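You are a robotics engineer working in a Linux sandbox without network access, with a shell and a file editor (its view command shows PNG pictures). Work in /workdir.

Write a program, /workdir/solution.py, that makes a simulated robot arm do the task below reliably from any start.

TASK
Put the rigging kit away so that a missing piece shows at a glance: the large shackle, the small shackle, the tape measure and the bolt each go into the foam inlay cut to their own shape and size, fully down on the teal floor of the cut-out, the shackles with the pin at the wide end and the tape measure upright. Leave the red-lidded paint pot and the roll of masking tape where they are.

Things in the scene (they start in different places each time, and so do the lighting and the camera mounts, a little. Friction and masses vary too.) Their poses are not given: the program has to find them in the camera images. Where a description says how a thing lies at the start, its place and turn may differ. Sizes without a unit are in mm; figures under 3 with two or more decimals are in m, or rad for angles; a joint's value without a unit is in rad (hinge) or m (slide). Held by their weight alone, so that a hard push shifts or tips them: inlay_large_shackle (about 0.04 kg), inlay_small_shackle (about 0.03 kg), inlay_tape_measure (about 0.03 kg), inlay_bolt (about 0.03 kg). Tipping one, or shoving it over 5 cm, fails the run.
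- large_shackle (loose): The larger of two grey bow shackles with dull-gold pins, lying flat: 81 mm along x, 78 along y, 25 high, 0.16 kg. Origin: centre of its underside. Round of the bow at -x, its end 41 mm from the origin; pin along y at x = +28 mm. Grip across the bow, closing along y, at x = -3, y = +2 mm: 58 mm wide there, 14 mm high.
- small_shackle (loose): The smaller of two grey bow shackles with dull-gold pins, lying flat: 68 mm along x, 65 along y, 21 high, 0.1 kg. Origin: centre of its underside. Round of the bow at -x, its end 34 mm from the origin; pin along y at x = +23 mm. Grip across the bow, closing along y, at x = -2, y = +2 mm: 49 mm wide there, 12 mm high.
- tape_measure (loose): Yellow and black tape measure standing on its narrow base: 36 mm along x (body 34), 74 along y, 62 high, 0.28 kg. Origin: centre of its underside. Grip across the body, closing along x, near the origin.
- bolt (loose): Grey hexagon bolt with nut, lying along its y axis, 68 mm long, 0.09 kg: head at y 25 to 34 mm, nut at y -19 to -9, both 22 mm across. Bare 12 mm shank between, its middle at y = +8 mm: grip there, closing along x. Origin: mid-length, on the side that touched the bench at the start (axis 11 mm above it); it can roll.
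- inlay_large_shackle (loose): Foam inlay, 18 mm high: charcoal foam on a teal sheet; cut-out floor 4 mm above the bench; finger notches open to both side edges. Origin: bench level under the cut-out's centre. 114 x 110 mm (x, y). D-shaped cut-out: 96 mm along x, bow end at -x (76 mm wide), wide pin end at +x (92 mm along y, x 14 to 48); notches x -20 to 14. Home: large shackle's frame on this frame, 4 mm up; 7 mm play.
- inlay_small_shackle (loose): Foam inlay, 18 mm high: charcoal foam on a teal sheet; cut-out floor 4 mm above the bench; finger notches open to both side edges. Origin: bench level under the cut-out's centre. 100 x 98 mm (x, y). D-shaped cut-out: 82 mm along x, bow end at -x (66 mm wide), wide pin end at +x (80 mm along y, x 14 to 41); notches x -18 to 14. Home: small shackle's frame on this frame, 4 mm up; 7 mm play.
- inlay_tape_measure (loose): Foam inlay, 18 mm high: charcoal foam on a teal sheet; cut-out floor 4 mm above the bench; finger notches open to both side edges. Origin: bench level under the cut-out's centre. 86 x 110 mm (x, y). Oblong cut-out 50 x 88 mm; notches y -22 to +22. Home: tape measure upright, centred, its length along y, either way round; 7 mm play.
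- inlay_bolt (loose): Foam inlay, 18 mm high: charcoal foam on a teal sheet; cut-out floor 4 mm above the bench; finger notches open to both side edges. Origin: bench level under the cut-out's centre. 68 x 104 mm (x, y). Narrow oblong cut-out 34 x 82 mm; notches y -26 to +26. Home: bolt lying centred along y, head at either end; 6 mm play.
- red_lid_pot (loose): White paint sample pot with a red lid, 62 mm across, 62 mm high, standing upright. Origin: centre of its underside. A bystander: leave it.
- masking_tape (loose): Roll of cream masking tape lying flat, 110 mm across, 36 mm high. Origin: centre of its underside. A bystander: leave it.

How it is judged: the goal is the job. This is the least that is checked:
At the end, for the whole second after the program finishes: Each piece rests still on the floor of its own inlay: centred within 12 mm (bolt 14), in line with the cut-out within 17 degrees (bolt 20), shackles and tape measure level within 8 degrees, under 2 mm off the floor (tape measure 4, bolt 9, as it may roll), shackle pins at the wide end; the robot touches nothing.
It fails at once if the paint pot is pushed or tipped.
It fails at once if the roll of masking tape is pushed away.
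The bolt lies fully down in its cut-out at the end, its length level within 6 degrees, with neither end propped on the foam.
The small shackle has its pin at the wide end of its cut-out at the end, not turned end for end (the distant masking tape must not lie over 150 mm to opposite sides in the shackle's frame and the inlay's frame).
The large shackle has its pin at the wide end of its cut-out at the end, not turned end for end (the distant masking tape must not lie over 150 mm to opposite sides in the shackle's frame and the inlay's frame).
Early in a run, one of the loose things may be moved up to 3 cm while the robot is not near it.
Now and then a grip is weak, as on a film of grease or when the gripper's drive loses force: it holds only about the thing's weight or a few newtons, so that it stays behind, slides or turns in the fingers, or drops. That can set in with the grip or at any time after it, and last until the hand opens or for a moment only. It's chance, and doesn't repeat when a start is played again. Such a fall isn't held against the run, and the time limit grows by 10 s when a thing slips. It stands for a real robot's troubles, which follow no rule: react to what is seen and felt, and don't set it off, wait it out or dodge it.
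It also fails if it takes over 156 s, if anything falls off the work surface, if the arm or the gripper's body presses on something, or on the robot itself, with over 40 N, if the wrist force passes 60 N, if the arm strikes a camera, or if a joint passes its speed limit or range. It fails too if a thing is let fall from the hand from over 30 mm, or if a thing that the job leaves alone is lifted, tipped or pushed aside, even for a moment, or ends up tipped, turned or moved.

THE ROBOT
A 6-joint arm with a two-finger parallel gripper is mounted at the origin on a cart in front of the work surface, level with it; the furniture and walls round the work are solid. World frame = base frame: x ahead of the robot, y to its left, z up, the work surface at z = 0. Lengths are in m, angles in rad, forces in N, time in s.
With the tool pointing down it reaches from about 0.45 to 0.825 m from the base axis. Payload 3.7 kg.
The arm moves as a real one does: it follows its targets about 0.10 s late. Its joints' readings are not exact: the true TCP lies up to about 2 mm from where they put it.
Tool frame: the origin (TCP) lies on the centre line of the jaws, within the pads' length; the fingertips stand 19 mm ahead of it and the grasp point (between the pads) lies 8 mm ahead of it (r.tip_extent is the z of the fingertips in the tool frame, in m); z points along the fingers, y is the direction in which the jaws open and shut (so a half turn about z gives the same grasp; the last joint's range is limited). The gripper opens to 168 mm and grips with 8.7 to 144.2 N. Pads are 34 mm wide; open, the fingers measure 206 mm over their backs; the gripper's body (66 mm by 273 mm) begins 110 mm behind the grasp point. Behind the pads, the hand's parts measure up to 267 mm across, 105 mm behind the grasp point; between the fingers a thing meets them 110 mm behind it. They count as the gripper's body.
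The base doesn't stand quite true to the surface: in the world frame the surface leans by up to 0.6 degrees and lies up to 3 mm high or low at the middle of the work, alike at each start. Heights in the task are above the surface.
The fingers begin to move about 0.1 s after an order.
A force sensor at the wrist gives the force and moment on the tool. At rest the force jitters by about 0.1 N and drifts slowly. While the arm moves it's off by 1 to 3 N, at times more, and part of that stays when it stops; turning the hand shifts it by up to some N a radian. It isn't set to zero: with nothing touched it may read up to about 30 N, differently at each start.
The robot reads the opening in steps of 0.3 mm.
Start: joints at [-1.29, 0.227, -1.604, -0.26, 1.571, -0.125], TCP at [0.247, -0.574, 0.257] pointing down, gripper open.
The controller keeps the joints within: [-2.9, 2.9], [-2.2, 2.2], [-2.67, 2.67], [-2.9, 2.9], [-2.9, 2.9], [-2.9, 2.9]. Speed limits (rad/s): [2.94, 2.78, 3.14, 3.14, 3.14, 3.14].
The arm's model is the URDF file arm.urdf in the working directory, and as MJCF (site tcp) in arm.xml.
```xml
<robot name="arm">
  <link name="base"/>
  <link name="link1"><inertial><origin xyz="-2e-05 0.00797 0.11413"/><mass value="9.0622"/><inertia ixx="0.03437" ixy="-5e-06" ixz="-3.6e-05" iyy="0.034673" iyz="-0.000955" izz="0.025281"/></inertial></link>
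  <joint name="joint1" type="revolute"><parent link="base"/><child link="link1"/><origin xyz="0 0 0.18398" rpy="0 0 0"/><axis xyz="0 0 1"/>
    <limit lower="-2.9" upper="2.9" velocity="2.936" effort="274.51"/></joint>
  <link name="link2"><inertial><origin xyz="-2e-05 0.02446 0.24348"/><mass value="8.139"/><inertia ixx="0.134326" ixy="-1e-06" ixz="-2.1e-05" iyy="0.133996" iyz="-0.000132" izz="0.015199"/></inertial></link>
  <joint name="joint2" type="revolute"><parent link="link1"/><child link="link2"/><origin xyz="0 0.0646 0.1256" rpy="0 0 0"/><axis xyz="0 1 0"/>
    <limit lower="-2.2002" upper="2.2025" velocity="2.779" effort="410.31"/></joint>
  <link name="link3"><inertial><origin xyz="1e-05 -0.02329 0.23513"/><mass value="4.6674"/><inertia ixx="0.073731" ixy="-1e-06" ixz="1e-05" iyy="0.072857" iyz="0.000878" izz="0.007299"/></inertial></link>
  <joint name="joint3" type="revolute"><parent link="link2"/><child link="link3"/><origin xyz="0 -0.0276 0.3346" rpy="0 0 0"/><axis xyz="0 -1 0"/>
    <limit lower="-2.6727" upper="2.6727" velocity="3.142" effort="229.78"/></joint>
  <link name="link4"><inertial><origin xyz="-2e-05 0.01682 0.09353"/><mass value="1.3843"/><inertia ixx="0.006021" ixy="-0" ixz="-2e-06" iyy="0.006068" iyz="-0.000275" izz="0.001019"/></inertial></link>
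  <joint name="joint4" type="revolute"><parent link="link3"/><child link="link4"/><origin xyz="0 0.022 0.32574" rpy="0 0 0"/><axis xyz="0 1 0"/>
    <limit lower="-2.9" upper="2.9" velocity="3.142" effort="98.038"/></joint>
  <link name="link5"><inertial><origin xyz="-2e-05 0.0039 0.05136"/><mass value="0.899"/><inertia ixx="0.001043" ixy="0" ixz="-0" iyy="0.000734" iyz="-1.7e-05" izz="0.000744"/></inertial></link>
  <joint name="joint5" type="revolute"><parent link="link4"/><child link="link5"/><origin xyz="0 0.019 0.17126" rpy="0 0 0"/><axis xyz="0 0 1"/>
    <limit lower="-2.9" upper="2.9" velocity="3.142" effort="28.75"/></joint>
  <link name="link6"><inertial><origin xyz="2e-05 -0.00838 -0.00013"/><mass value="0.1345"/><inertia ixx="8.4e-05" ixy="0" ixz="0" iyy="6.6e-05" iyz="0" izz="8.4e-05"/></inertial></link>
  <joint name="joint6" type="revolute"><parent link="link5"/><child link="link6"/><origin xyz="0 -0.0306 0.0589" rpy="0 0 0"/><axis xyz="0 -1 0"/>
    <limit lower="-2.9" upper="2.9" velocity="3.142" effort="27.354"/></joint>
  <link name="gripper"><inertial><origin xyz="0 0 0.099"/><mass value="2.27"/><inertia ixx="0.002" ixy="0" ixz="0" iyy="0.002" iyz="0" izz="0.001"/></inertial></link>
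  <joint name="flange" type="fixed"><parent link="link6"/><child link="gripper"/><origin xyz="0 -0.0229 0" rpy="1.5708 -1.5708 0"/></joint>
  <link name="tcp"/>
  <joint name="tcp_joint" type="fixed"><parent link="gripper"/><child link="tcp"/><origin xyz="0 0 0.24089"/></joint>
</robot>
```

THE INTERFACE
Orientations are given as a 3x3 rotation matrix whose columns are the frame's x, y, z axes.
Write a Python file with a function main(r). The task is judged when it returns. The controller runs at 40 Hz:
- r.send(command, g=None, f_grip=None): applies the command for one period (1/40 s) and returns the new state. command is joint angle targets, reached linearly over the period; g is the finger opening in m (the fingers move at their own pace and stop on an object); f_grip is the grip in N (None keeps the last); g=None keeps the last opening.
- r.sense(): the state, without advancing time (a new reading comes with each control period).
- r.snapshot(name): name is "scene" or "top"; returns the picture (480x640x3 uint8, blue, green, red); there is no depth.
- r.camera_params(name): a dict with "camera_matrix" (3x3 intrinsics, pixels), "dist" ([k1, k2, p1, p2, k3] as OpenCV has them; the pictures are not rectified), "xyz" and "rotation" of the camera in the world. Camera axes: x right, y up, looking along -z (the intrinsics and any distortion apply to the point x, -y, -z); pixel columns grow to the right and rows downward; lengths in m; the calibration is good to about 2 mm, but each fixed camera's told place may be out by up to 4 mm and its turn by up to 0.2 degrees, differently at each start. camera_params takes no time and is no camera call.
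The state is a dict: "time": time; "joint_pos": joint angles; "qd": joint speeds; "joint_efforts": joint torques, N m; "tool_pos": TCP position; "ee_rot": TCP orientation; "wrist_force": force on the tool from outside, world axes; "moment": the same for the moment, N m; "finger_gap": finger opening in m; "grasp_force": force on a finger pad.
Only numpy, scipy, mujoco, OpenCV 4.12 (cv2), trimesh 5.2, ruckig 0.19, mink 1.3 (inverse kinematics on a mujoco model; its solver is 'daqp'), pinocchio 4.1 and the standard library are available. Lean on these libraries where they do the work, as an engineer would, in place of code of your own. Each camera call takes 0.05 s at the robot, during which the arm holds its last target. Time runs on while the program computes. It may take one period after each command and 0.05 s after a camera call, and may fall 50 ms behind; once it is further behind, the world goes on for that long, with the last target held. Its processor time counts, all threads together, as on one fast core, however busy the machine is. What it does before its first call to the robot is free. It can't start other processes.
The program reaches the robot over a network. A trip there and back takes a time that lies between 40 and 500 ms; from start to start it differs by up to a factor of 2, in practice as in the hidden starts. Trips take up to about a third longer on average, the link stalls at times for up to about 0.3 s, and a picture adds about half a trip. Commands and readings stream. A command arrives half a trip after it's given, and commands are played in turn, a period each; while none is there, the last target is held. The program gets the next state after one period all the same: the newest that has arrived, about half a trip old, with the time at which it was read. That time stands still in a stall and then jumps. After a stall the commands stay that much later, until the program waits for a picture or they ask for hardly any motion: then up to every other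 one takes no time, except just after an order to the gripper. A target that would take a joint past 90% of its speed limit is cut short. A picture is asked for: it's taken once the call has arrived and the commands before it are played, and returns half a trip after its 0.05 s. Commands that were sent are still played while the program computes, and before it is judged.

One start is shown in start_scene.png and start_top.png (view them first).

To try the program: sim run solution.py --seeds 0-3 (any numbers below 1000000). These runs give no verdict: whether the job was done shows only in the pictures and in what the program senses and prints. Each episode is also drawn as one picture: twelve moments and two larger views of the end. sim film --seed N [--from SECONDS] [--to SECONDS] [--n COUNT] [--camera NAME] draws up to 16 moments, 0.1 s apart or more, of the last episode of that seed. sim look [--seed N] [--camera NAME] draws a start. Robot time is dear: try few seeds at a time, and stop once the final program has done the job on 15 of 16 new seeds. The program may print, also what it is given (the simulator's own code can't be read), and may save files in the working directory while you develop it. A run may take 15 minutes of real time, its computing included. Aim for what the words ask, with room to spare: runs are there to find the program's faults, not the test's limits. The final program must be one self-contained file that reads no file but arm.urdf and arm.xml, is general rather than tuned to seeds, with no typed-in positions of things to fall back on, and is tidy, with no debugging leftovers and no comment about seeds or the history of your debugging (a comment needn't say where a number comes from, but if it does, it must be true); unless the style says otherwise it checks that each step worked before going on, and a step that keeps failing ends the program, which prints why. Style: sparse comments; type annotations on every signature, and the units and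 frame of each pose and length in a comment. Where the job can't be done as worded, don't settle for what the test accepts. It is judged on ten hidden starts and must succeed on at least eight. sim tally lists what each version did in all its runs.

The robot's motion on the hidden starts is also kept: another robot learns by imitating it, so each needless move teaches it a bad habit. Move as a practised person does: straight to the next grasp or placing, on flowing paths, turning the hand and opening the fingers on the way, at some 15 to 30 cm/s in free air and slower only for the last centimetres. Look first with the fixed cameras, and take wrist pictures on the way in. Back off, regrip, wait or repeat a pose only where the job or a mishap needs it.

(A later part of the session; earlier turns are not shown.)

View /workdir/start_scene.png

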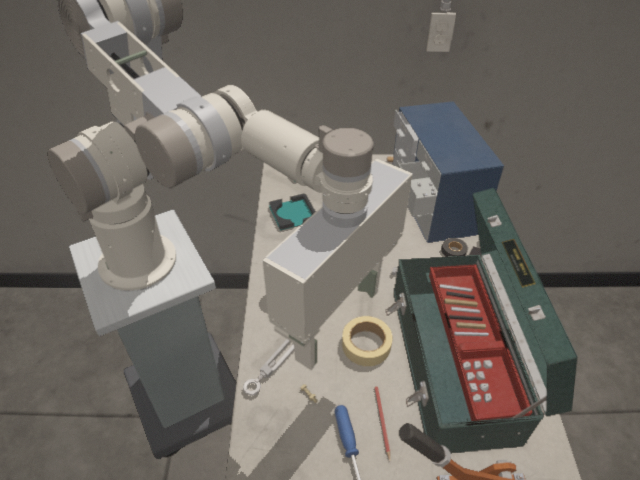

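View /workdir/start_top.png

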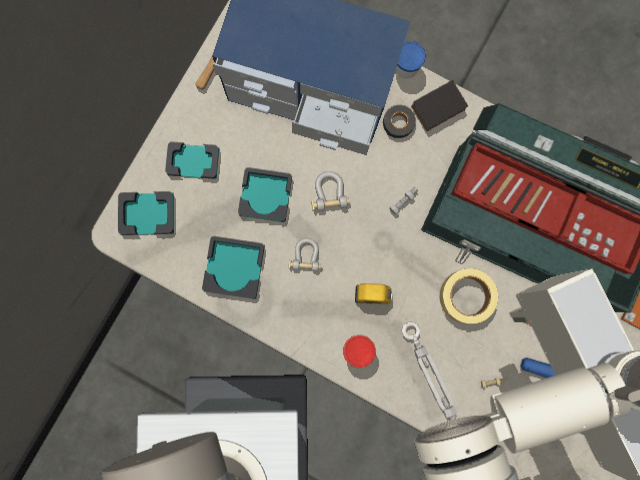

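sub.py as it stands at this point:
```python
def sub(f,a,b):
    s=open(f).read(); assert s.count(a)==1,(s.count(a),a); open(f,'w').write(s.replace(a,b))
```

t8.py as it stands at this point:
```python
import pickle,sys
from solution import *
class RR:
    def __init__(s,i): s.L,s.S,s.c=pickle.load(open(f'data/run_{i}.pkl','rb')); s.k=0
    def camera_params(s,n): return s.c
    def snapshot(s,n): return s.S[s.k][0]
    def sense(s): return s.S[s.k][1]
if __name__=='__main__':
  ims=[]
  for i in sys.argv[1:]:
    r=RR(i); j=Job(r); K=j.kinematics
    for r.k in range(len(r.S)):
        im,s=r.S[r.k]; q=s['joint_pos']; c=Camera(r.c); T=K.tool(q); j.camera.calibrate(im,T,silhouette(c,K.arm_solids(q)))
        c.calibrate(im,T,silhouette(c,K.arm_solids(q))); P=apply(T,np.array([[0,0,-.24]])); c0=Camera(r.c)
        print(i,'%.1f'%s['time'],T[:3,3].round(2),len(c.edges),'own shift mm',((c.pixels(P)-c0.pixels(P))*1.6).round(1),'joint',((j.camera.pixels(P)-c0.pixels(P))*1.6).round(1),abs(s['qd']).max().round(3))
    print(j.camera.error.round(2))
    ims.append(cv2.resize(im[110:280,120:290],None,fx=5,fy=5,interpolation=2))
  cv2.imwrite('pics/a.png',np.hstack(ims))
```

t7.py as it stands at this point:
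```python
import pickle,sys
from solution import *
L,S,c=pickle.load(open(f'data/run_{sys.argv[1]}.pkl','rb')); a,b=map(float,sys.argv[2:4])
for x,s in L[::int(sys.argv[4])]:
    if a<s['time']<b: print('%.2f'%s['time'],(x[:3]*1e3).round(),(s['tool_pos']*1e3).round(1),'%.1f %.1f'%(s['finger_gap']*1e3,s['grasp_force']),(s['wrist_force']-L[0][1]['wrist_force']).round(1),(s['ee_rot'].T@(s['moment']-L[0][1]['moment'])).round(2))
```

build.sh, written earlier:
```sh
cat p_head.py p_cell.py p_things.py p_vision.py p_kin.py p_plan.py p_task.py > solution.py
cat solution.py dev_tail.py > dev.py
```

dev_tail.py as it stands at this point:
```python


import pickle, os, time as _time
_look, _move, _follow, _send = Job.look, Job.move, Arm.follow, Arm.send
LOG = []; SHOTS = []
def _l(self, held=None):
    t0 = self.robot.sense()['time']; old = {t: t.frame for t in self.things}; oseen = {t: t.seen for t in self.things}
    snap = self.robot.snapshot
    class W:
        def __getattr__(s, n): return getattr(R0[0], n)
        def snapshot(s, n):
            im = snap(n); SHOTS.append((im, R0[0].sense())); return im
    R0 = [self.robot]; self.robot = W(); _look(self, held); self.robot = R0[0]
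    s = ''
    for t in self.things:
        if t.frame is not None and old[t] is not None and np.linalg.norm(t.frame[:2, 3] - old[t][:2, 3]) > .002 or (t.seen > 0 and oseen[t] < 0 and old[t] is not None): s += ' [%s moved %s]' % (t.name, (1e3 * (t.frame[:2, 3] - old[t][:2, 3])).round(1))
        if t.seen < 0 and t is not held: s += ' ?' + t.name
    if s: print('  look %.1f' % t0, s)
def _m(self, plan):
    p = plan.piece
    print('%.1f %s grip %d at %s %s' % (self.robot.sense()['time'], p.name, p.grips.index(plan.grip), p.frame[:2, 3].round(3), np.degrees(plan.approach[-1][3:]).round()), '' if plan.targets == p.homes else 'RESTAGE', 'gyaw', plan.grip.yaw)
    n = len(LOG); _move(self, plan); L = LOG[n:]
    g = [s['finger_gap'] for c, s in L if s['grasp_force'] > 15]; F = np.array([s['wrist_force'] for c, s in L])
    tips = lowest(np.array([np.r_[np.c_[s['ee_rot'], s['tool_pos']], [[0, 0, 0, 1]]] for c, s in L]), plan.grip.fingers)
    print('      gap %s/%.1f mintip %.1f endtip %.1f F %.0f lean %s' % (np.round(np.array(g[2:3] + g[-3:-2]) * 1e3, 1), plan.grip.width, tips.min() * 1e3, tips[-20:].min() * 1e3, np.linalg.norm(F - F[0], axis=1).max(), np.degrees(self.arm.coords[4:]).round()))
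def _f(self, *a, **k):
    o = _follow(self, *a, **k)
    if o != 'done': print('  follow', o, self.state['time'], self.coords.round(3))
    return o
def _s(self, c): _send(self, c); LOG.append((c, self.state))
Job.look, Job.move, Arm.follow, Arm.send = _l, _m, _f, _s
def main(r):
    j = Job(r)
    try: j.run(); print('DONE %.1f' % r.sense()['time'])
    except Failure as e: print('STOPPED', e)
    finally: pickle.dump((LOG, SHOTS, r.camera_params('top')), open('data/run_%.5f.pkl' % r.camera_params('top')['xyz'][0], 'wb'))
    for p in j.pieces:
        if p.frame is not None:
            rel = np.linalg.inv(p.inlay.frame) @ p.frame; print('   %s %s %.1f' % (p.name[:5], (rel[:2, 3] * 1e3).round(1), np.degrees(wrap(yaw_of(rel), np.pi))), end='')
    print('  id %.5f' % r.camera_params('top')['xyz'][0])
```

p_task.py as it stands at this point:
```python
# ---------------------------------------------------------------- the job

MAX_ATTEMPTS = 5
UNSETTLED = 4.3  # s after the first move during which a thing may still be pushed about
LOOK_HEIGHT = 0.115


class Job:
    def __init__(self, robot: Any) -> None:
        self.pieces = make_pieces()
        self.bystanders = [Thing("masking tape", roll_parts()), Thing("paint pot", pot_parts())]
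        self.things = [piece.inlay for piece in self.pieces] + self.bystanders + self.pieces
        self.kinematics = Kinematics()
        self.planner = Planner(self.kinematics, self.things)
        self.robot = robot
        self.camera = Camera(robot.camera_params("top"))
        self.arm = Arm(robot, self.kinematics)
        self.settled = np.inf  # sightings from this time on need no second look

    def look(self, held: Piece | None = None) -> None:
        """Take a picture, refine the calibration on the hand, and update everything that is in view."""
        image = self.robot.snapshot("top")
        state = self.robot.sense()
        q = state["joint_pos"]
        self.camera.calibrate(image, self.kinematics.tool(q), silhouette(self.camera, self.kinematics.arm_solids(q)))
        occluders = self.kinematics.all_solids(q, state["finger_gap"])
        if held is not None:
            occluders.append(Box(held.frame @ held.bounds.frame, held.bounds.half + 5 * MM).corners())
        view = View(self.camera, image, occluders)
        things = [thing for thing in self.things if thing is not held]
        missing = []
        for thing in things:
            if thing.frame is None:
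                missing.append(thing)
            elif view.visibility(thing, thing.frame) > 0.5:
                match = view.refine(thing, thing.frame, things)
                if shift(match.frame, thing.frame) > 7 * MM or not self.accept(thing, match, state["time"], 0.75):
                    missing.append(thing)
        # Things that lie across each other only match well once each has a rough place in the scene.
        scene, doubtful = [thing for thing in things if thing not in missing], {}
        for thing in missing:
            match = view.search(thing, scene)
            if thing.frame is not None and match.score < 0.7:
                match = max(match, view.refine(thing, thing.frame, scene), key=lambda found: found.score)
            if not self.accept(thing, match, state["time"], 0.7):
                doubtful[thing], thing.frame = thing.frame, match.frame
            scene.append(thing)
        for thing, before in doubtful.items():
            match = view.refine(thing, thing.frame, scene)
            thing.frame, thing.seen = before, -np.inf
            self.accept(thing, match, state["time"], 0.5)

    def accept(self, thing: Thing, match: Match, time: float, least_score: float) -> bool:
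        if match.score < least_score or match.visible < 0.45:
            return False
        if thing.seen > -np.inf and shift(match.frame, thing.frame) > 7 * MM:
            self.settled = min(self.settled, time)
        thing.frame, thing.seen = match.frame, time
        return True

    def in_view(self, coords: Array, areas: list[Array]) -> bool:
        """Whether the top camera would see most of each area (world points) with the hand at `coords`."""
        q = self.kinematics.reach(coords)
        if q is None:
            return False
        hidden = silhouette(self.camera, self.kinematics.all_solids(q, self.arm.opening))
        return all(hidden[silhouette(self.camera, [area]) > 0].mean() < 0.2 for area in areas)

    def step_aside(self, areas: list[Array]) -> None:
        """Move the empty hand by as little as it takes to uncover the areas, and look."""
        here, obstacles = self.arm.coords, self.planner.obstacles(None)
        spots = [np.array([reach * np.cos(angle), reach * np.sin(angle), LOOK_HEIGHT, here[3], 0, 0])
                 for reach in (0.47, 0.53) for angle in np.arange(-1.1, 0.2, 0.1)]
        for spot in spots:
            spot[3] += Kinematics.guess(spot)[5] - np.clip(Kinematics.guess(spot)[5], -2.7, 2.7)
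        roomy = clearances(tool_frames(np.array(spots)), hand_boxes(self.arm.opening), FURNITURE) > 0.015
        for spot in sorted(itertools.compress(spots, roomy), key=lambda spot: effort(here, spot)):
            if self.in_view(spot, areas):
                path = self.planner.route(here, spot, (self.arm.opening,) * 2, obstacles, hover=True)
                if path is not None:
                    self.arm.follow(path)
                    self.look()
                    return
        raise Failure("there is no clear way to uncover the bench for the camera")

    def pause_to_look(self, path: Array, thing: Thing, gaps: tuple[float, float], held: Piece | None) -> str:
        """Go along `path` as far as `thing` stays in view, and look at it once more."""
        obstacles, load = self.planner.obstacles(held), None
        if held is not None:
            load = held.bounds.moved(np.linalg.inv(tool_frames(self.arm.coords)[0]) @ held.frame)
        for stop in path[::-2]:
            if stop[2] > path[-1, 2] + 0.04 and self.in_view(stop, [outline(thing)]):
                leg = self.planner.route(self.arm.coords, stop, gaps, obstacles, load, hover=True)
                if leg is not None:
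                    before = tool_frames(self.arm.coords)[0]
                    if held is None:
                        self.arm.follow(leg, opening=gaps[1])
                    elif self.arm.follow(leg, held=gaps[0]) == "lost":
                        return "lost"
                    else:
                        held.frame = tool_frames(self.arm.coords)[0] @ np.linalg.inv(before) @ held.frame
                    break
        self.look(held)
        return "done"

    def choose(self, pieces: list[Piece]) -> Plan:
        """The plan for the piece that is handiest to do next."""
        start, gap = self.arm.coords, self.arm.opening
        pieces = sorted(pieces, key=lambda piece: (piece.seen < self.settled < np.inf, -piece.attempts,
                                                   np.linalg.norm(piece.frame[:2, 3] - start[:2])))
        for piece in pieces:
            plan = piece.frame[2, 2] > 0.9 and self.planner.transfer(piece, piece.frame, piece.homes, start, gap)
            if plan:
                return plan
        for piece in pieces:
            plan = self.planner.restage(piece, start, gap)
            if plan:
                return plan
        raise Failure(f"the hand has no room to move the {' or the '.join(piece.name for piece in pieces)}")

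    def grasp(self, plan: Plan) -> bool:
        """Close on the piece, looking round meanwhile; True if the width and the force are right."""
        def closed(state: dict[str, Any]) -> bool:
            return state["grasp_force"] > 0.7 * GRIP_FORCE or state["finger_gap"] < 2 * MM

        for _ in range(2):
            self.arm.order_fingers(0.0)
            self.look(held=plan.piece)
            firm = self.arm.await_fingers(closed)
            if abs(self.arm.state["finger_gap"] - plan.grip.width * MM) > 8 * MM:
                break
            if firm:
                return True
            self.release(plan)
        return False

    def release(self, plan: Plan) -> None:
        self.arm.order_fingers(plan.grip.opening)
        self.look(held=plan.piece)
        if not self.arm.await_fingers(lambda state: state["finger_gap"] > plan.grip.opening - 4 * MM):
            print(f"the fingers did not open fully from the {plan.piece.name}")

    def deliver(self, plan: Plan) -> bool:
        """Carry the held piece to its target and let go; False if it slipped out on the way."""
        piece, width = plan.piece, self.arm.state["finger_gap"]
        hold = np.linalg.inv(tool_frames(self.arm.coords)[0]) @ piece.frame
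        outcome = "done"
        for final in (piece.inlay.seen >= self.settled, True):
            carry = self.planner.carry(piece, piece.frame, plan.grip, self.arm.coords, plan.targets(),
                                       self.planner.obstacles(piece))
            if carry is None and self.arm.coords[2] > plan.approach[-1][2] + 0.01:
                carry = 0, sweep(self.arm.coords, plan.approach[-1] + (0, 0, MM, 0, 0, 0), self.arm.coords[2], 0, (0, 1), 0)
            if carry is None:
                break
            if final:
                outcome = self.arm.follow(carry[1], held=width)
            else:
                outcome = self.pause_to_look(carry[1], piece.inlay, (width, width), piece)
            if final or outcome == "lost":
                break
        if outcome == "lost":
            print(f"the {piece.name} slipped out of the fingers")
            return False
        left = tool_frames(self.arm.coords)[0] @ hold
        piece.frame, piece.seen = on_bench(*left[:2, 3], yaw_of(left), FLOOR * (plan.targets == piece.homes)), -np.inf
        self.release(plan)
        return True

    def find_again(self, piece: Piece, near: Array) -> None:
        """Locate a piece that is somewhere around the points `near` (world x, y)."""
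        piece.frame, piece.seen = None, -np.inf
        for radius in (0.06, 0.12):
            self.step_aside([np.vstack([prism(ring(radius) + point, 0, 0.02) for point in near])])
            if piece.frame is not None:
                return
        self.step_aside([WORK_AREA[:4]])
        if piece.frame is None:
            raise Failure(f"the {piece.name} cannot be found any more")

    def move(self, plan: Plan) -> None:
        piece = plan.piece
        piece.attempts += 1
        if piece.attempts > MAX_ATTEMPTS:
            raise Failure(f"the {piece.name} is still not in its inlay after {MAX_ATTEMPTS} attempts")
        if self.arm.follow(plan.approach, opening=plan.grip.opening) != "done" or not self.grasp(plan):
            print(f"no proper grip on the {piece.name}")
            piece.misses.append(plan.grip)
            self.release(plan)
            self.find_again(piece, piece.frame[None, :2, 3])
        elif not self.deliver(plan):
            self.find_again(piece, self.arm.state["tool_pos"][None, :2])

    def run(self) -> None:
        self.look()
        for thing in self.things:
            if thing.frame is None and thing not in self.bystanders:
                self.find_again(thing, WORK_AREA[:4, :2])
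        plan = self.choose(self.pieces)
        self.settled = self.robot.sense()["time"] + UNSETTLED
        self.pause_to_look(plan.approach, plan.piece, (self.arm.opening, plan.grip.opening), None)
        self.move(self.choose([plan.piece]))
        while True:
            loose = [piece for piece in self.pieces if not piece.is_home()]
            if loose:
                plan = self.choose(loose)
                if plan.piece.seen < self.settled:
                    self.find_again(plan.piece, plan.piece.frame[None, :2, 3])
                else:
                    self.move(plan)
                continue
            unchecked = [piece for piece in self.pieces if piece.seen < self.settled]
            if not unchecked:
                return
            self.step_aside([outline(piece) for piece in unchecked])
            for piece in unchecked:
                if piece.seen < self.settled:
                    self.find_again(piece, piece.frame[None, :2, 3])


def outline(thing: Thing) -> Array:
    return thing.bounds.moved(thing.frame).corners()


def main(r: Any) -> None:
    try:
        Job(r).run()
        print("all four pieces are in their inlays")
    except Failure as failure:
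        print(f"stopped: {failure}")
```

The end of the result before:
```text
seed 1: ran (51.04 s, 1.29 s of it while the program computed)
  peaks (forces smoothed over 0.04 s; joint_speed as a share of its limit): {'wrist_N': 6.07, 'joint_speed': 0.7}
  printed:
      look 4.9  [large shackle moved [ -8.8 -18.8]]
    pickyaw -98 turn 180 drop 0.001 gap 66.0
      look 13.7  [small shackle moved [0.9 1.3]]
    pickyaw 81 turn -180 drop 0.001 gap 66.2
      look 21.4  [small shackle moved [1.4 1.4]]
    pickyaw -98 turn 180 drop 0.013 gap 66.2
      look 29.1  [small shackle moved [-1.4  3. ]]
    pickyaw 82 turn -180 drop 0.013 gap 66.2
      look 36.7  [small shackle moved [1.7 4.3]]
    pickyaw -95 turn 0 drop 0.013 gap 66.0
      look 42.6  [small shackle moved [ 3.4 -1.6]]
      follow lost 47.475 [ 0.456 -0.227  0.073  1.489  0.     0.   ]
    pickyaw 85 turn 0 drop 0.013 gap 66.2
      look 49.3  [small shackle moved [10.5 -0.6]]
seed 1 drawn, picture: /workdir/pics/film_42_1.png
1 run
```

```bash
cd /workdir; cat > exp_tail.py <<'E'

def main(r):
    j=Job(r); rng=np.random.default_rng(int(r.camera_params('top')['xyz'][0]*1e6)); MODE='@MODE@'
    j.look(); a=j.arm; j.settled=0; j.step_aside([outline(p) for p in j.pieces])
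    for i in range(110): a.send(a.coords)
    j.look()
    try:
        if MODE=='tape':
            p=j.pieces[2]; keep=p.grips; g=keep[1]; p.grips=[Grip(g.centre,g.yaw,g.width,g.tip,0,(45,-45))]
            rest=p.rests[rng.integers(1,3)]
            spots=[on_bench(x,y,t)@rest for x in (.46,.5,.54,.42) for y in (-.25,-.2,-.3,-.15) for t in rng.uniform(0,6.28,4)]
            spots=[s for s in spots if clearances(s[None],[p.bounds],j.planner.obstacles(p))[0]>.02]
            fl=j.planner.places
            def places(piece,grip,hold,targets,obs):
                t=targets[0]@hold
                t=raised(t[None],.001)
                return [(0,t[0])] if t[0,2,2]<-.6 and lowest(t,grip.fingers)[0]>-.008 and np.isfinite(j.planner.crowding(raised(t,max(0,.003-lowest(t,grip.fingers)[0])),grip,obs)[0]) and (t.__setitem__((0,2,3),t[0,2,3]+max(0,.003-lowest(t,grip.fingers)[0])) or True) else []
            j.planner.places=places
            for s in spots:
                pl=j.planner.transfer(p,p.frame,lambda:[s],a.coords,a.opening)
                if pl: break
            j.move(pl); j.planner.places=fl; p.grips=keep; print('laid at',s[:3,3].round(3)); j.find_again(p,s[None,:2,3]); print(p.frame.round(2))
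        else:
            for p in [j.pieces[i] for i in rng.permutation([0,1,3])[:2]]:
                for k in range(20):
                    an=rng.uniform(0,6.28); s=p.inlay.frame@pose((.018*np.cos(an),.018*np.sin(an),RIM),rng.uniform(-.6,.6))
                    pl=j.planner.transfer(p,p.frame,lambda:[s],a.coords,a.opening)
                    if pl: break
                j.move(pl); j.find_again(p,s[None,:2,3]); print('left',p.name,(np.linalg.inv(p.inlay.frame)@p.frame)[:2,3].round(3),p.is_home())
            cv2.imwrite('pics/sab_%.5f.png'%r.camera_params('top')['xyz'][0],cv2.resize(SHOTS[-1][0][90:320,100:400],None,fx=3,fy=3,interpolation=2))
        j.finish(); print('DONE %.1f'%r.sense()['time'])
    except Failure as e: print('STOPPED',e)
    finally: pickle.dump((LOG, SHOTS, r.camera_params('top')), open('data/run_%.5f.pkl' % r.camera_params('top')['xyz'][0], 'wb'))
    for p in j.pieces:
        if p.frame is not None:
            rel = np.linalg.inv(p.inlay.frame) @ p.frame; print('   %s %s %.1f' % (p.name[:5], (rel[:2, 3] * 1e3).round(1), np.degrees(wrap(yaw_of(rel), np.pi))), end='')
    print('  id %.5f' % r.camera_params('top')['xyz'][0])
E
python - <<'E'
from sub import sub
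sub('p_task.py','''        self.move(self.choose([plan.piece]))
        while True:
''','''        self.move(self.choose([plan.piece]))
        self.finish()

    def finish(self) -> None:
        while True:
''')
E
cat >> build.sh <<'E'
for m in tape askew; do (cat dev.py; sed s/@MODE@/$m/ exp_tail.py) > exp_$m.py; done
E
sh build.sh; sim run exp_tape.py --seeds 6-7; sim run exp_askew.py --seeds 8-9
```

```text
seed 6: ran (10.74 s, 0.62 s of it while the program computed)
  peaks (forces smoothed over 0.04 s; joint_speed as a share of its limit): {'wrist_N': 10.07, 'joint_speed': 0.75}
  printed:
      look 4.9  [large shackle inlay moved [-17.6  -9.8]]
    5.5 tape measure grip 0 at [ 0.378 -0.307] [ 19. -45.  -0.] RESTAGE gyaw 0
    STOPPED the arm cannot follow its path at [ 0.385 -0.29   0.089]
       large [ 124.7 -256.1] -10.7   small [ -73.  -270.5] 2.7   tape  [-252.1 -198.3] 10.9   bolt [ -53.9 -279.3] 47.5  id 0.31985
seed 7: ran (40.86 s, 1.5 s of it while the program computed)
  peaks (forces smoothed over 0.04 s; joint_speed as a share of its limit): {'wrist_N': 6.59, 'joint_speed': 0.86}
  printed:
      look 4.6  [bolt inlay moved [22.8  7.9]]
    5.0 tape measure grip 0 at [ 0.398 -0.177] [-156.  -45.    0.] RESTAGE gyaw 0
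          gap [66. 66.]/66.0 mintip 3.6 endtip 3.6 F 7 lean [45.  0.]
    laid at [ 0.446 -0.178  0.018]
    [[ 0.    0.69  0.73  0.44]
     [-0.    0.73 -0.69 -0.13]
     [-1.    0.    0.    0.02]
     [ 0.    0.    0.    1.  ]]
    14.6 bolt grip 1 at [ 0.501 -0.257] [-8.  0. -0.]  gyaw 0
          gap [68.2 68.2]/68.0 mintip 4.4 endtip 21.0 F 6 lean [-14.  -0.]
    19.6 small shackle grip 4 at [ 0.437 -0.315] [81.  0.  0.]  gyaw 90
      look 22.4  [bolt moved [-6.2 -2.1]]
          gap [66. 66.]/66.8 mintip 3.3 endtip 21.0 F 5 lean [ 0. -0.]
    27.1 large shackle grip 3 at [ 0.612 -0.247] [-30. -10.  -0.] RESTAGE gyaw 0
      look 30.0  [small shackle moved [ 1.9 -1.5]]
          gap [77.8 77.8]/77.5 mintip 3.5 endtip 4.5 F 5 lean [-10.  -0.]
    33.9 large shackle grip 8 at [ 0.541 -0.249] [21.  0.  0.]  gyaw 51
          gap [91.9 91.9]/93.6 mintip 3.3 endtip 21.1 F 5 lean [ 0. -0.]
    STOPPED the hand has no room to move the tape measure
       large [ 0. -0.] 0.0   small [ 2.  -1.5] 3.3   tape  [ -29.3 -251. ] -37.9   bolt [-3.8 -1.7] -2.3  id 0.33756
seed 6 drawn, picture: /workdir/pics/film_44_6.png
seed 7 drawn, picture: /workdir/pics/film_44_7.png
2 run
seed 8: ran (48.29 s, 1.87 s of it while the program computed)
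  peaks (forces smoothed over 0.04 s; joint_speed as a share of its limit): {'wrist_N': 31.21, 'joint_speed': 0.73}
  printed:
      look 1.4  [large shackle inlay moved [17.4  5.2]]
    4.9 large shackle grip 5 at [ 0.483 -0.298] [-70.   0.  -0.] RESTAGE gyaw 122
          gap [86.9 86.9]/89.5 mintip 3.4 endtip 22.3 F 4 lean [ 0. -0.]
    left large shackle [0.006 0.005] True
    13.0 small shackle grip 9 at [ 0.388 -0.364] [0. 0. 0.] RESTAGE gyaw 51
          gap [76.2 76.2]/78.2 mintip 3.4 endtip 22.7 F 7 lean [ 0. -0.]
    left small shackle [0.005 0.01 ] False
    22.6 small shackle grip 4 at [0.497 0.122] [-102.    0.    0.]  gyaw 90
    no proper grip on the small shackle
      look 27.5  [small shackle inlay moved [-12.1   1.7]]
          gap []/66.8 mintip 19.5 endtip 79.2 F 6 lean [0. 0.]
    28.0 small shackle grip 9 at [0.476 0.122] [-133.    0.    0.]  gyaw 51
    no proper grip on the small shackle
      look 32.7  [small shackle inlay moved [-2.1  5. ]]
          gap []/78.2 mintip 19.4 endtip 95.6 F 21 lean [0. 0.]
    33.1 bolt grip 0 at [ 0.512 -0.191] [-63.   0.   0.]  gyaw 90
          gap [18.5 18.5]/20.0 mintip 5.3 endtip 10.5 F 5 lean [ 0. -0.]
    38.4 tape measure grip 1 at [ 0.392 -0.193] [-159.  -20.   -0.]  gyaw 0
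      look 41.5  [bolt moved [5.8 1. ]]
          gap [66. 66.]/66.0 mintip 10.3 endtip 23.5 F 6 lean [-20.  -0.]
      look 46.6  [tape measure moved [1.6 1.3]]
    DONE 46.9
       large [5.7 4.6] 1.0   small [ 4.5 -5. ] 2.6   tape  [2.7 1.4] -1.5   bolt [4.9 0.6] -1.8  id 0.31014
seed 9: ran (56.41 s, 2.23 s of it while the program computed)
  peaks (forces smoothed over 0.04 s; joint_speed as a share of its limit): {'wrist_N': 29.27, 'joint_speed': 0.8}
  printed:
      look 1.5  [large shackle inlay moved [-3.5 -1. ]] [small shackle inlay moved [-3.7 -1.1]] [tape measure inlay moved [-3.7 -0.8]] [bolt inlay moved [-3.6 -0.8]] [paint pot moved [-4.  -0.9]] [large shackle moved [-3.8 -0.8]] [small shackle moved [-17.   18.8]] [tape measure moved [-3.7 -0.4]] [bolt moved [-3.7 -0.8]]
    5.2 large shackle grip 0 at [ 0.551 -0.193] [-161.   10.   -0.] RESTAGE gyaw 0
      look 8.4  [masking tape moved [-4.3 -1.4]]
          gap [56. 56.]/56.5 mintip 3.3 endtip 22.6 F 5 lean [10. -0.]
    left large shackle [-0.008 -0.008] False
    15.1 small shackle grip 4 at [ 0.471 -0.273] [102.   0.   0.] RESTAGE gyaw 90
          gap [66. 66.]/66.8 mintip 3.4 endtip 22.7 F 6 lean [-0. -0.]
    left small shackle [-0.011  0.012] False
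    24.3 large shackle grip 8 at [0.508 0.113] [-113.    0.    0.]  gyaw 51
    no proper grip on the large shackle
      look 28.4  [large shackle inlay moved [ 4.9 -3.3]]
          gap []/93.6 mintip 19.9 endtip 90.9 F 6 lean [0. 0.]
    28.9 small shackle grip 4 at [0.679 0.087] [-113.    0.    0.]  gyaw 90
      follow lost 32.65 [ 0.687  0.081  0.091 -1.583  0.     0.048]
    the small shackle slipped out of the fingers
      look 34.0  [small shackle inlay moved [ 7.9 -2.4]]
          gap [59.3 58.8]/66.8 mintip 20.4 endtip 78.0 F 9 lean [0. 0.]
    34.6 small shackle grip 4 at [0.701 0.075] [-111.    0.    0.]  gyaw 90
    no proper grip on the small shackle
      look 41.3  [small shackle inlay moved [-15.5   5.8]]
          gap []/66.8 mintip 19.5 endtip 96.6 F 6 lean [0. 0.]
    41.9 small shackle grip 5 at [0.68 0.08] [-86.   6.   0.]  gyaw 112
    no proper grip on the small shackle
      look 48.4  [large shackle inlay moved [-18.7   0.8]] [small shackle inlay moved [-61.3  -8.2]] [large shackle moved [-18.1   0.7]]
          gap []/74.3 mintip 20.1 endtip 95.6 F 18 lean [0. 0.]
    49.1 small shackle grip 6 at [0.618 0.069] [-62.   0.   0.]  gyaw 122
    no proper grip on the small shackle
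      look 54.3  [large shackle inlay moved [-42.6   1.2]] [small shackle inlay moved [-57.6 -28. ]] [large shackle moved [-44.8   1.9]]
          gap []/74.7 mintip 20.1 endtip 89.5 F 19 lean [0. 0.]
    55.0 small shackle grip 0 at [0.559 0.042] [-11.   0.  -0.]  gyaw 0
    STOPPED the small shackle is still not in its inlay after 5 attempts
       large [-1.6 -5.5] 5.4   small [-6.7 -0.8] -24.4   tape  [195.7 285.8] 3.9   bolt [ -80.1 -157. ] 18.4  id 0.30753
seed 8 drawn, picture: /workdir/pics/film_46_8.png
seed 9 drawn, picture: /workdir/pics/film_46_9.png
2 run
```

```bash
cd /workdir; sim film --seed 9 --from 44.5 --to 49 --n 16; python t8.py 0.30753 | head -4; python t7.py 0.30753 45.5 48.5 4; python - <<'E'
from t8 import *
r=RR('0.33756'); j=Job(r); j.look(); r.k=len(r.S)-1
for r.k in range(len(r.S)): j.look()
p=j.pieces[2]; print(p.frame.round(2)); obs=j.planner.obstacles(p)
for c,g,t in j.planner.picks(p,p.frame,obs):
    for w in windings(t,(0,np.pi)):
        q=j.kinematics.solve(w,Kinematics.guess(w)); print(c,w.round(2),q is not None and q.round(2),j.kinematics.config.data.body('link4').xpos.round(3))
E
```

View /workdir/pics/sab_0.30753.png

```text
picture: /workdir/pics/part_2_9.png
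0.30753 0.3 [ 0.25 -0.57  0.26] 42 own shift mm [[-0.6 -1.8]] joint [[-0.6 -1.8]] 0.002
0.30753 1.9 [ 0.24 -0.47  0.12] 80 own shift mm [[-1.  -5.2]] joint [[-1.4 -5.4]] 0.013
0.30753 5.2 [ 0.24 -0.47  0.11] 80 own shift mm [[-2.2 -5.4]] joint [[-1.9 -5.6]] 0.002
0.30753 8.8 [ 0.56 -0.19  0.03] 73 own shift mm [[-1.8 -4.9]] joint [[-1.8 -5.1]] 0.004
45.51 [684.  87.  42.] [685.3  86.8  43.3] 10.2 4.5 [2.2 0.3 9.9] [ 0.61 -0.1   0.07]
45.61 [684.  87.  42.] [685.3  86.8  43.3] 24.8 4.5 [2.  0.1 9.4] [ 0.49 -0.08  0.09]
45.71 [684.  87.  42.] [685.3  86.8  43.3] 40.6 4.6 [ 1.9 -0.1  9.8] [ 0.42 -0.07  0.09]
45.80 [684.  87.  42.] [685.3  86.7  43.3] 54.6 4.5 [ 3.2 -0.3  9.5] [ 0.65 -0.01  0.09]
45.90 [684.  87.  42.] [685.3  86.8  43.3] 70.4 4.7 [ 2.6 -0.2 10. ] [ 0.4  -0.05  0.1 ]
46.01 [684.  87.  42.] [685.3  86.8  43.3] 85.0 4.7 [ 2.4 -0.1  9.9] [ 0.33 -0.06  0.1 ]
46.11 [684.  87.  45.] [685.3  86.7  43.3] 87.8 4.8 [ 2.6 -0.2  9.8] [ 0.38 -0.06  0.12]
46.21 [684.  87.  53.] [685.3  86.8  43.3] 88.3 4.8 [ 2.8 -0.1  9.9] [ 0.39 -0.06  0.1 ]
46.31 [684.  87.  66.] [685.3  86.8  43.3] 88.3 4.8 [ 2.7 -0.1 10. ] [ 0.38 -0.05  0.1 ]
46.41 [684.  86.  83.] [684.5  86.8  43.6] 88.3 2.1 [ 1.8 -0.7  3.3] [0.37 0.18 0.07]
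46.51 [680.  82. 101.] [682.   86.8  47. ] 88.3 0.0 [-1.2  0.  -3. ] [-0.12  0.29  0.07]
46.61 [672.  72. 118.] [682.1  86.8  59.7] 88.3 0.0 [-0.7 -0.2 -1.6] [-0.05  0.27  0.08]
46.71 [660.  58. 131.] [682.9  86.6  78. ] 88.3 0.0 [ 0.2 -0.1  0.2] [0.05 0.19 0.07]
46.80 [644.  40. 138.] [681.   84.   95.3] 88.3 0.0 [ 1.3  1.  -0.2] [0.1  0.13 0.05]
46.91 [626.  19. 140.] [674.4  75.5 114.9] 88.3 0.0 [0.2 0.5 0.3] [0.07 0.12 0.06]
46.98 [607.  -3. 140.] [666.5  66.1 126.2] 88.3 0.0 [-0.1  1.   0.3] [0.04 0.11 0.06]
47.11 [587. -26. 140.] [649.  45. 139.] 88.3 0.0 [ 0.5 -0.5  2.4] [0.03 0.1  0.06]
47.21 [569. -48. 140.] [631.4  24.6 142.1] 88.3 0.0 [0.5 0.1 0.8] [0.   0.12 0.05]
47.30 [552. -68. 140.] [613.5   4.2 141.7] 88.3 0.0 [-0.2 -1.2  1. ] [-0.05  0.12  0.06]
47.41 [538. -84. 140.] [592.  -20.7 141. ] 88.3 0.0 [-0.8 -0.8 -0.2] [-0.08  0.14  0.06]
47.48 [528. -96. 139.] [577.7 -37.6 141.2] 88.3 0.0 [ 1.  -0.6  0.1] [-0.11  0.13  0.05]
47.60 [ 522. -103.  136.] [557.2 -61.9 141.6] 88.3 0.0 [-0.5 -0.9  0.3] [-0.15  0.1   0.07]
47.71 [ 519. -105.  132.] [541.4 -80.8 141.7] 88.3 0.0 [-0.9 -0.8  0. ] [-0.19  0.1   0.05]
47.81 [ 519. -105.  127.] [530.5 -94.  141.4] 88.3 0.0 [-0.9 -1.6  0.1] [-0.19  0.1   0.05]
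47.90 [ 519. -105.  122.] [ 524.1 -101.8  139.2] 88.3 0.0 [-1.4 -1.4  0.7] [-0.21  0.12  0.05]
48.01 [ 519. -105.  119.] [ 520.6 -105.3  134.2] 88.3 0.0 [-0.8 -1.   0.6] [-0.17  0.06  0.05]
48.11 [ 519. -105.  116.] [ 519.9 -105.2  128.2] 88.3 0.0 [-0.6 -0.2  0. ] [-0.08  0.01  0.05]
48.21 [ 519. -105.  115.] [ 519.4 -104.9  122.2] 88.3 0.0 [-0.5  0.  -0.1] [-0.06 -0.03  0.06]
48.30 [ 519. -105.  115.] [ 519.1 -104.8  118.4] 88.3 0.0 [-0.5  0.1 -0.5] [-0.07 -0.02  0.06]
48.41 [ 519. -105.  115.] [ 519.2 -104.9  116. ] 88.3 0.0 [-0.4 -0.4 -0.6] [-0.06 -0.01  0.04]
[[ 0.   -0.93  0.36  0.45]
 [ 0.    0.36  0.93 -0.18]
 [-1.    0.    0.    0.02]
 [ 0.    0.    0.    1.  ]]
1.9499999999999997 [ 0.47 -0.14  0.03  1.2   0.79  0.  ] [-0.04  0.54 -2.12 -0.77  0.84 -1.11] [0.325 0.047 0.31 ]
1.9499999999999997 [ 0.47 -0.14  0.03 -1.94 -0.79 -0.  ] [-0.04  0.54 -2.12 -0.77  0.84  2.03] [0.325 0.047 0.31 ]
```

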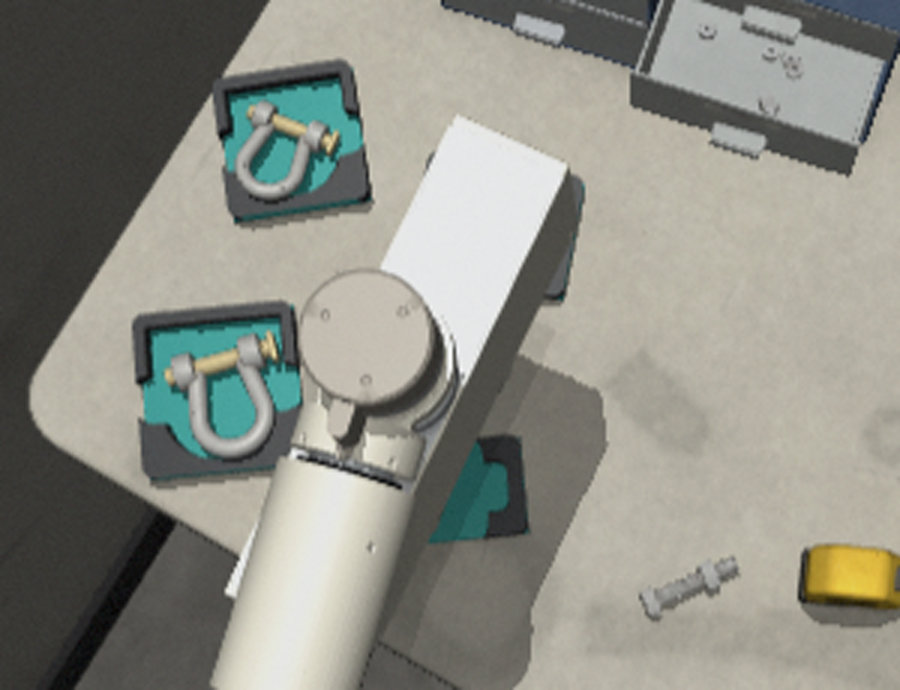

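```bash
cd /workdir; python - <<'E'
from t8 import *
import glob
r=RR('0.33756'); j=Job(r); p=j.pieces[2]; ims=[]
acc=j.accept
def A(t,m,*a):
    if t is p: print(r.k,round(m.score,2),round(m.visible,2),m.frame[:3,3].round(3),m.frame[2,:3].round(1),round(np.degrees(yaw_of(m.frame))),a)
    return acc(t,m,*a)
j.accept=A
for r.k in range(len(r.S)):
    if r.k==5: p.frame=None; p.seen=-np.inf
    j.look()
    if r.k in (5,9):
        im=cv2.resize(r.S[r.k][0],None,fx=6,fy=6,interpolation=2); u=((j.camera.pixels(apply(p.frame,p.points))+.5)*6).astype('i4'); cv2.polylines(im,[cv2.convexHull(u)],True,(0,0,255)); ims.append(im[1300:1900,1600:2300])
cv2.imwrite('pics/a.png',np.hstack(ims))
# end-edge statistics
for f in sorted(glob.glob('data/run_*')):
    r=RR(f[9:16]); c=Camera(r.c); K=j.kinematics
    for im,s in r.S: c.calibrate(im,K.tool(s['joint_pos']),silhouette(c,K.arm_solids(s['joint_pos'])))
    o=[];b=[]
    for im,s in r.S:
        T=K.tool(s['joint_pos']); H=silhouette(c,K.arm_solids(s['joint_pos'])); im=im.astype('f4')+1
        for e in (-1,1):
            ys=np.arange(.125,.148,.00025); P=apply(T,np.array([[(x,e*y,HAND_TOP[2]) for y in ys] for x in np.linspace(-.02,.02,9)]))
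            if ndimage.map_coordinates(H,c.cells(P[:,45]).T,order=0).any(): continue
            u=c.pixels(P); pr=cv2.remap(im,u.astype('f4'),None,1).mean(0)
            o.append(ys[ndimage.gaussian_filter1d(np.log(pr[:,0]/pr[:,2]),3,order=1)[:40].argmin()]); b.append(ys[ndimage.gaussian_filter1d(pr.mean(1),3,order=1).argmin()])
    print(f,'chroma',np.percentile(o,[0,20,50,80,100]).round(4),'bright',np.percentile(b,[0,20,50,80,100]).round(4))
E
```

View /workdir/pics/a.png

```text
0 0.92 1.0 [ 0.399 -0.178  0.001] [0. 0. 1.] 24 (0.1917, 0.7)
1 0.91 1.0 [ 0.399 -0.177  0.001] [0. 0. 1.] 24 (1.7833, 0.75)
2 0.92 1.0 [ 0.398 -0.177  0.001] [0. 0. 1.] 24 (4.8667, 0.75)
4 -0.01 0.98 [ 0.399 -0.177  0.001] [0. 0. 1.] 22 (12.5917, 0.75)
4 0.95 0.8 [ 0.456 -0.178  0.018] [-1.  0.  0.] 71 (12.5917, 0.7)
5 0.93 0.82 [ 0.442 -0.128  0.018] [-1.  0.  0.] -43 (14.5, 0.7)
7 0.89 1.0 [ 0.441 -0.13   0.018] [-1.  0.  0.] -44 (19.3333, 0.75)
8 0.89 1.0 [ 0.441 -0.13   0.018] [-1.  0.  0.] -43 (22.7083, 0.75)
9 0.89 1.0 [ 0.441 -0.13   0.018] [-1.  0.  0.] -43 (26.7167, 0.75)
14 0.89 1.0 [ 0.441 -0.13   0.018] [-1.  0.  0.] -43 (39.3417, 0.75)
data/run_0.30753.pkl chroma [0.125  0.1305 0.1308 0.1339 0.1348] bright [0.125  0.1364 0.1365 0.1368 0.1383]
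data/run_0.31014.pkl chroma [0.125  0.1308 0.1348 0.1348 0.1348] bright [0.125  0.1362 0.1365 0.1368 0.1372]
data/run_0.31118.pkl chroma [0.125  0.131  0.1348 0.1348 0.1348] bright [0.125  0.1362 0.1365 0.1368 0.138 ]
data/run_0.31985.pkl chroma [0.1272 0.1303 0.1311 0.1335 0.1348] bright [0.1295 0.136  0.1366 0.1372 0.1372]
data/run_0.32013.pkl chroma [0.125  0.1302 0.1305 0.1308 0.1348] bright [0.125  0.1365 0.1368 0.137  0.1372]
data/run_0.33346.pkl chroma [0.125  0.1302 0.1305 0.131  0.1312] bright [0.125  0.1365 0.1368 0.137  0.1372]
data/run_0.33563.pkl chroma [0.125  0.1302 0.1306 0.1308 0.133 ] bright [0.125  0.1362 0.1365 0.1368 0.139 ]
data/run_0.33572.pkl chroma [0.125  0.13   0.1302 0.1305 0.1312] bright [0.125  0.1362 0.1365 0.1368 0.1375]
data/run_0.33751.pkl chroma [0.125  0.13   0.131  0.1348 0.1348] bright [0.125  0.1362 0.1365 0.1368 0.138 ]
data/run_0.33756.pkl chroma [0.125  0.1302 0.1305 0.1308 0.1325] bright [0.125  0.1362 0.1365 0.1368 0.1458]
<stdin>:26: RuntimeWarning: invalid value encountered in divide
```

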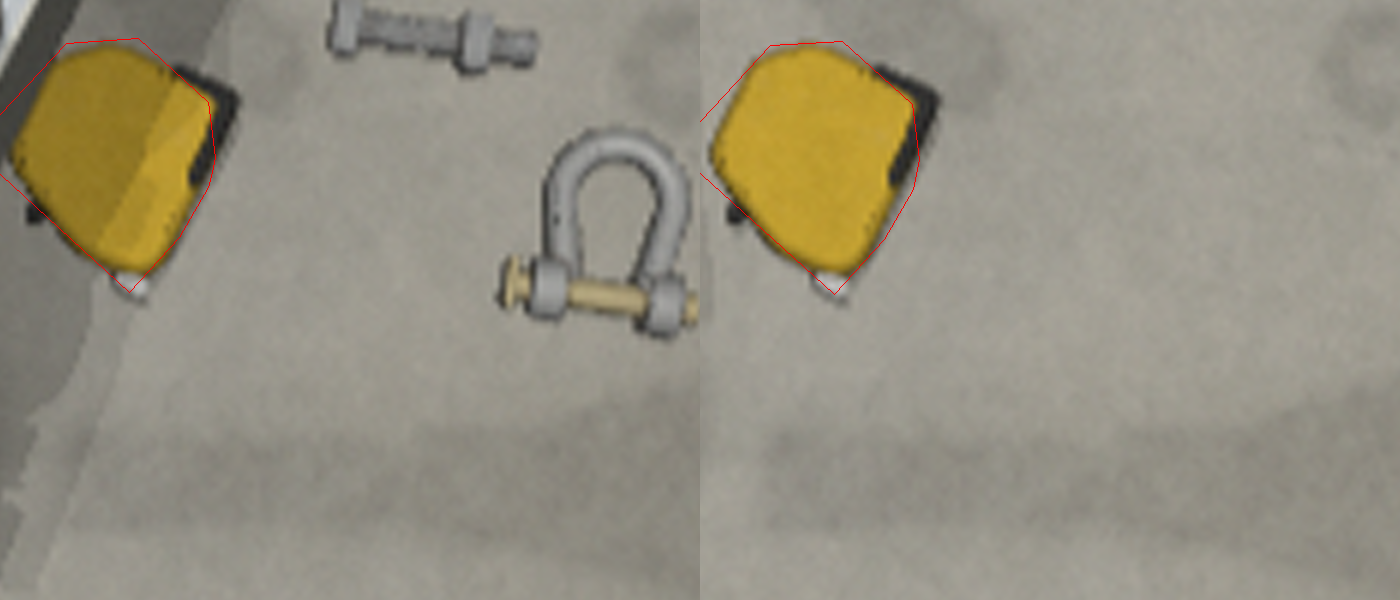

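```bash
cd /workdir; python - <<'E'
from t8 import *
r=RR('0.33756'); j=Job(r)
for r.k in range(len(r.S)): j.look()
c=j.camera; ims=[]
# base direction in the picture
def at(u,z):
    return optimize.least_squares(lambda p:c.pixels(np.array([[*p,z]]))[0]-u,[.45,-.15]).x
a=at(np.array([1600+150,1300+277])/6-.5,.034); b=at(np.array([1600+240,1300+100])/6-.5,.034); y=(b-a)/np.linalg.norm(b-a); z=np.array([-y[1],y[0]]); print(a,b)
Y,Z=np.meshgrid(np.arange(-20,85,.15),np.arange(80,-15,-.15)); P=a+(Y[...,None]*y+Z[...,None]*z)*1e-3
im=np.mean([cv2.remap(r.S[k][0].astype('f4'),c.pixels(np.dstack([P,0*Y+.034])).astype('f4'),None,2) for k in (7,9,14)],0)
ch=np.clip(128+np.log(im[...,0]/im[...,2])*300,0,255); o=np.hstack([im,np.dstack([ch]*3)]).clip(0,255).astype('u1').copy()
for yy in range(-10,85,10):
    for zz in range(-10,80,10):
        for d in (0,700): cv2.circle(o,(int((yy+20)/.15)+d,int((80-zz)/.15)),2 if yy and zz else 4,(0,0,255),-1)
cv2.imwrite('pics/a.png',o)
E
```

View /workdir/pics/a.png

```text
[ 0.42099888 -0.16092942] [ 0.47867937 -0.19141258]
```

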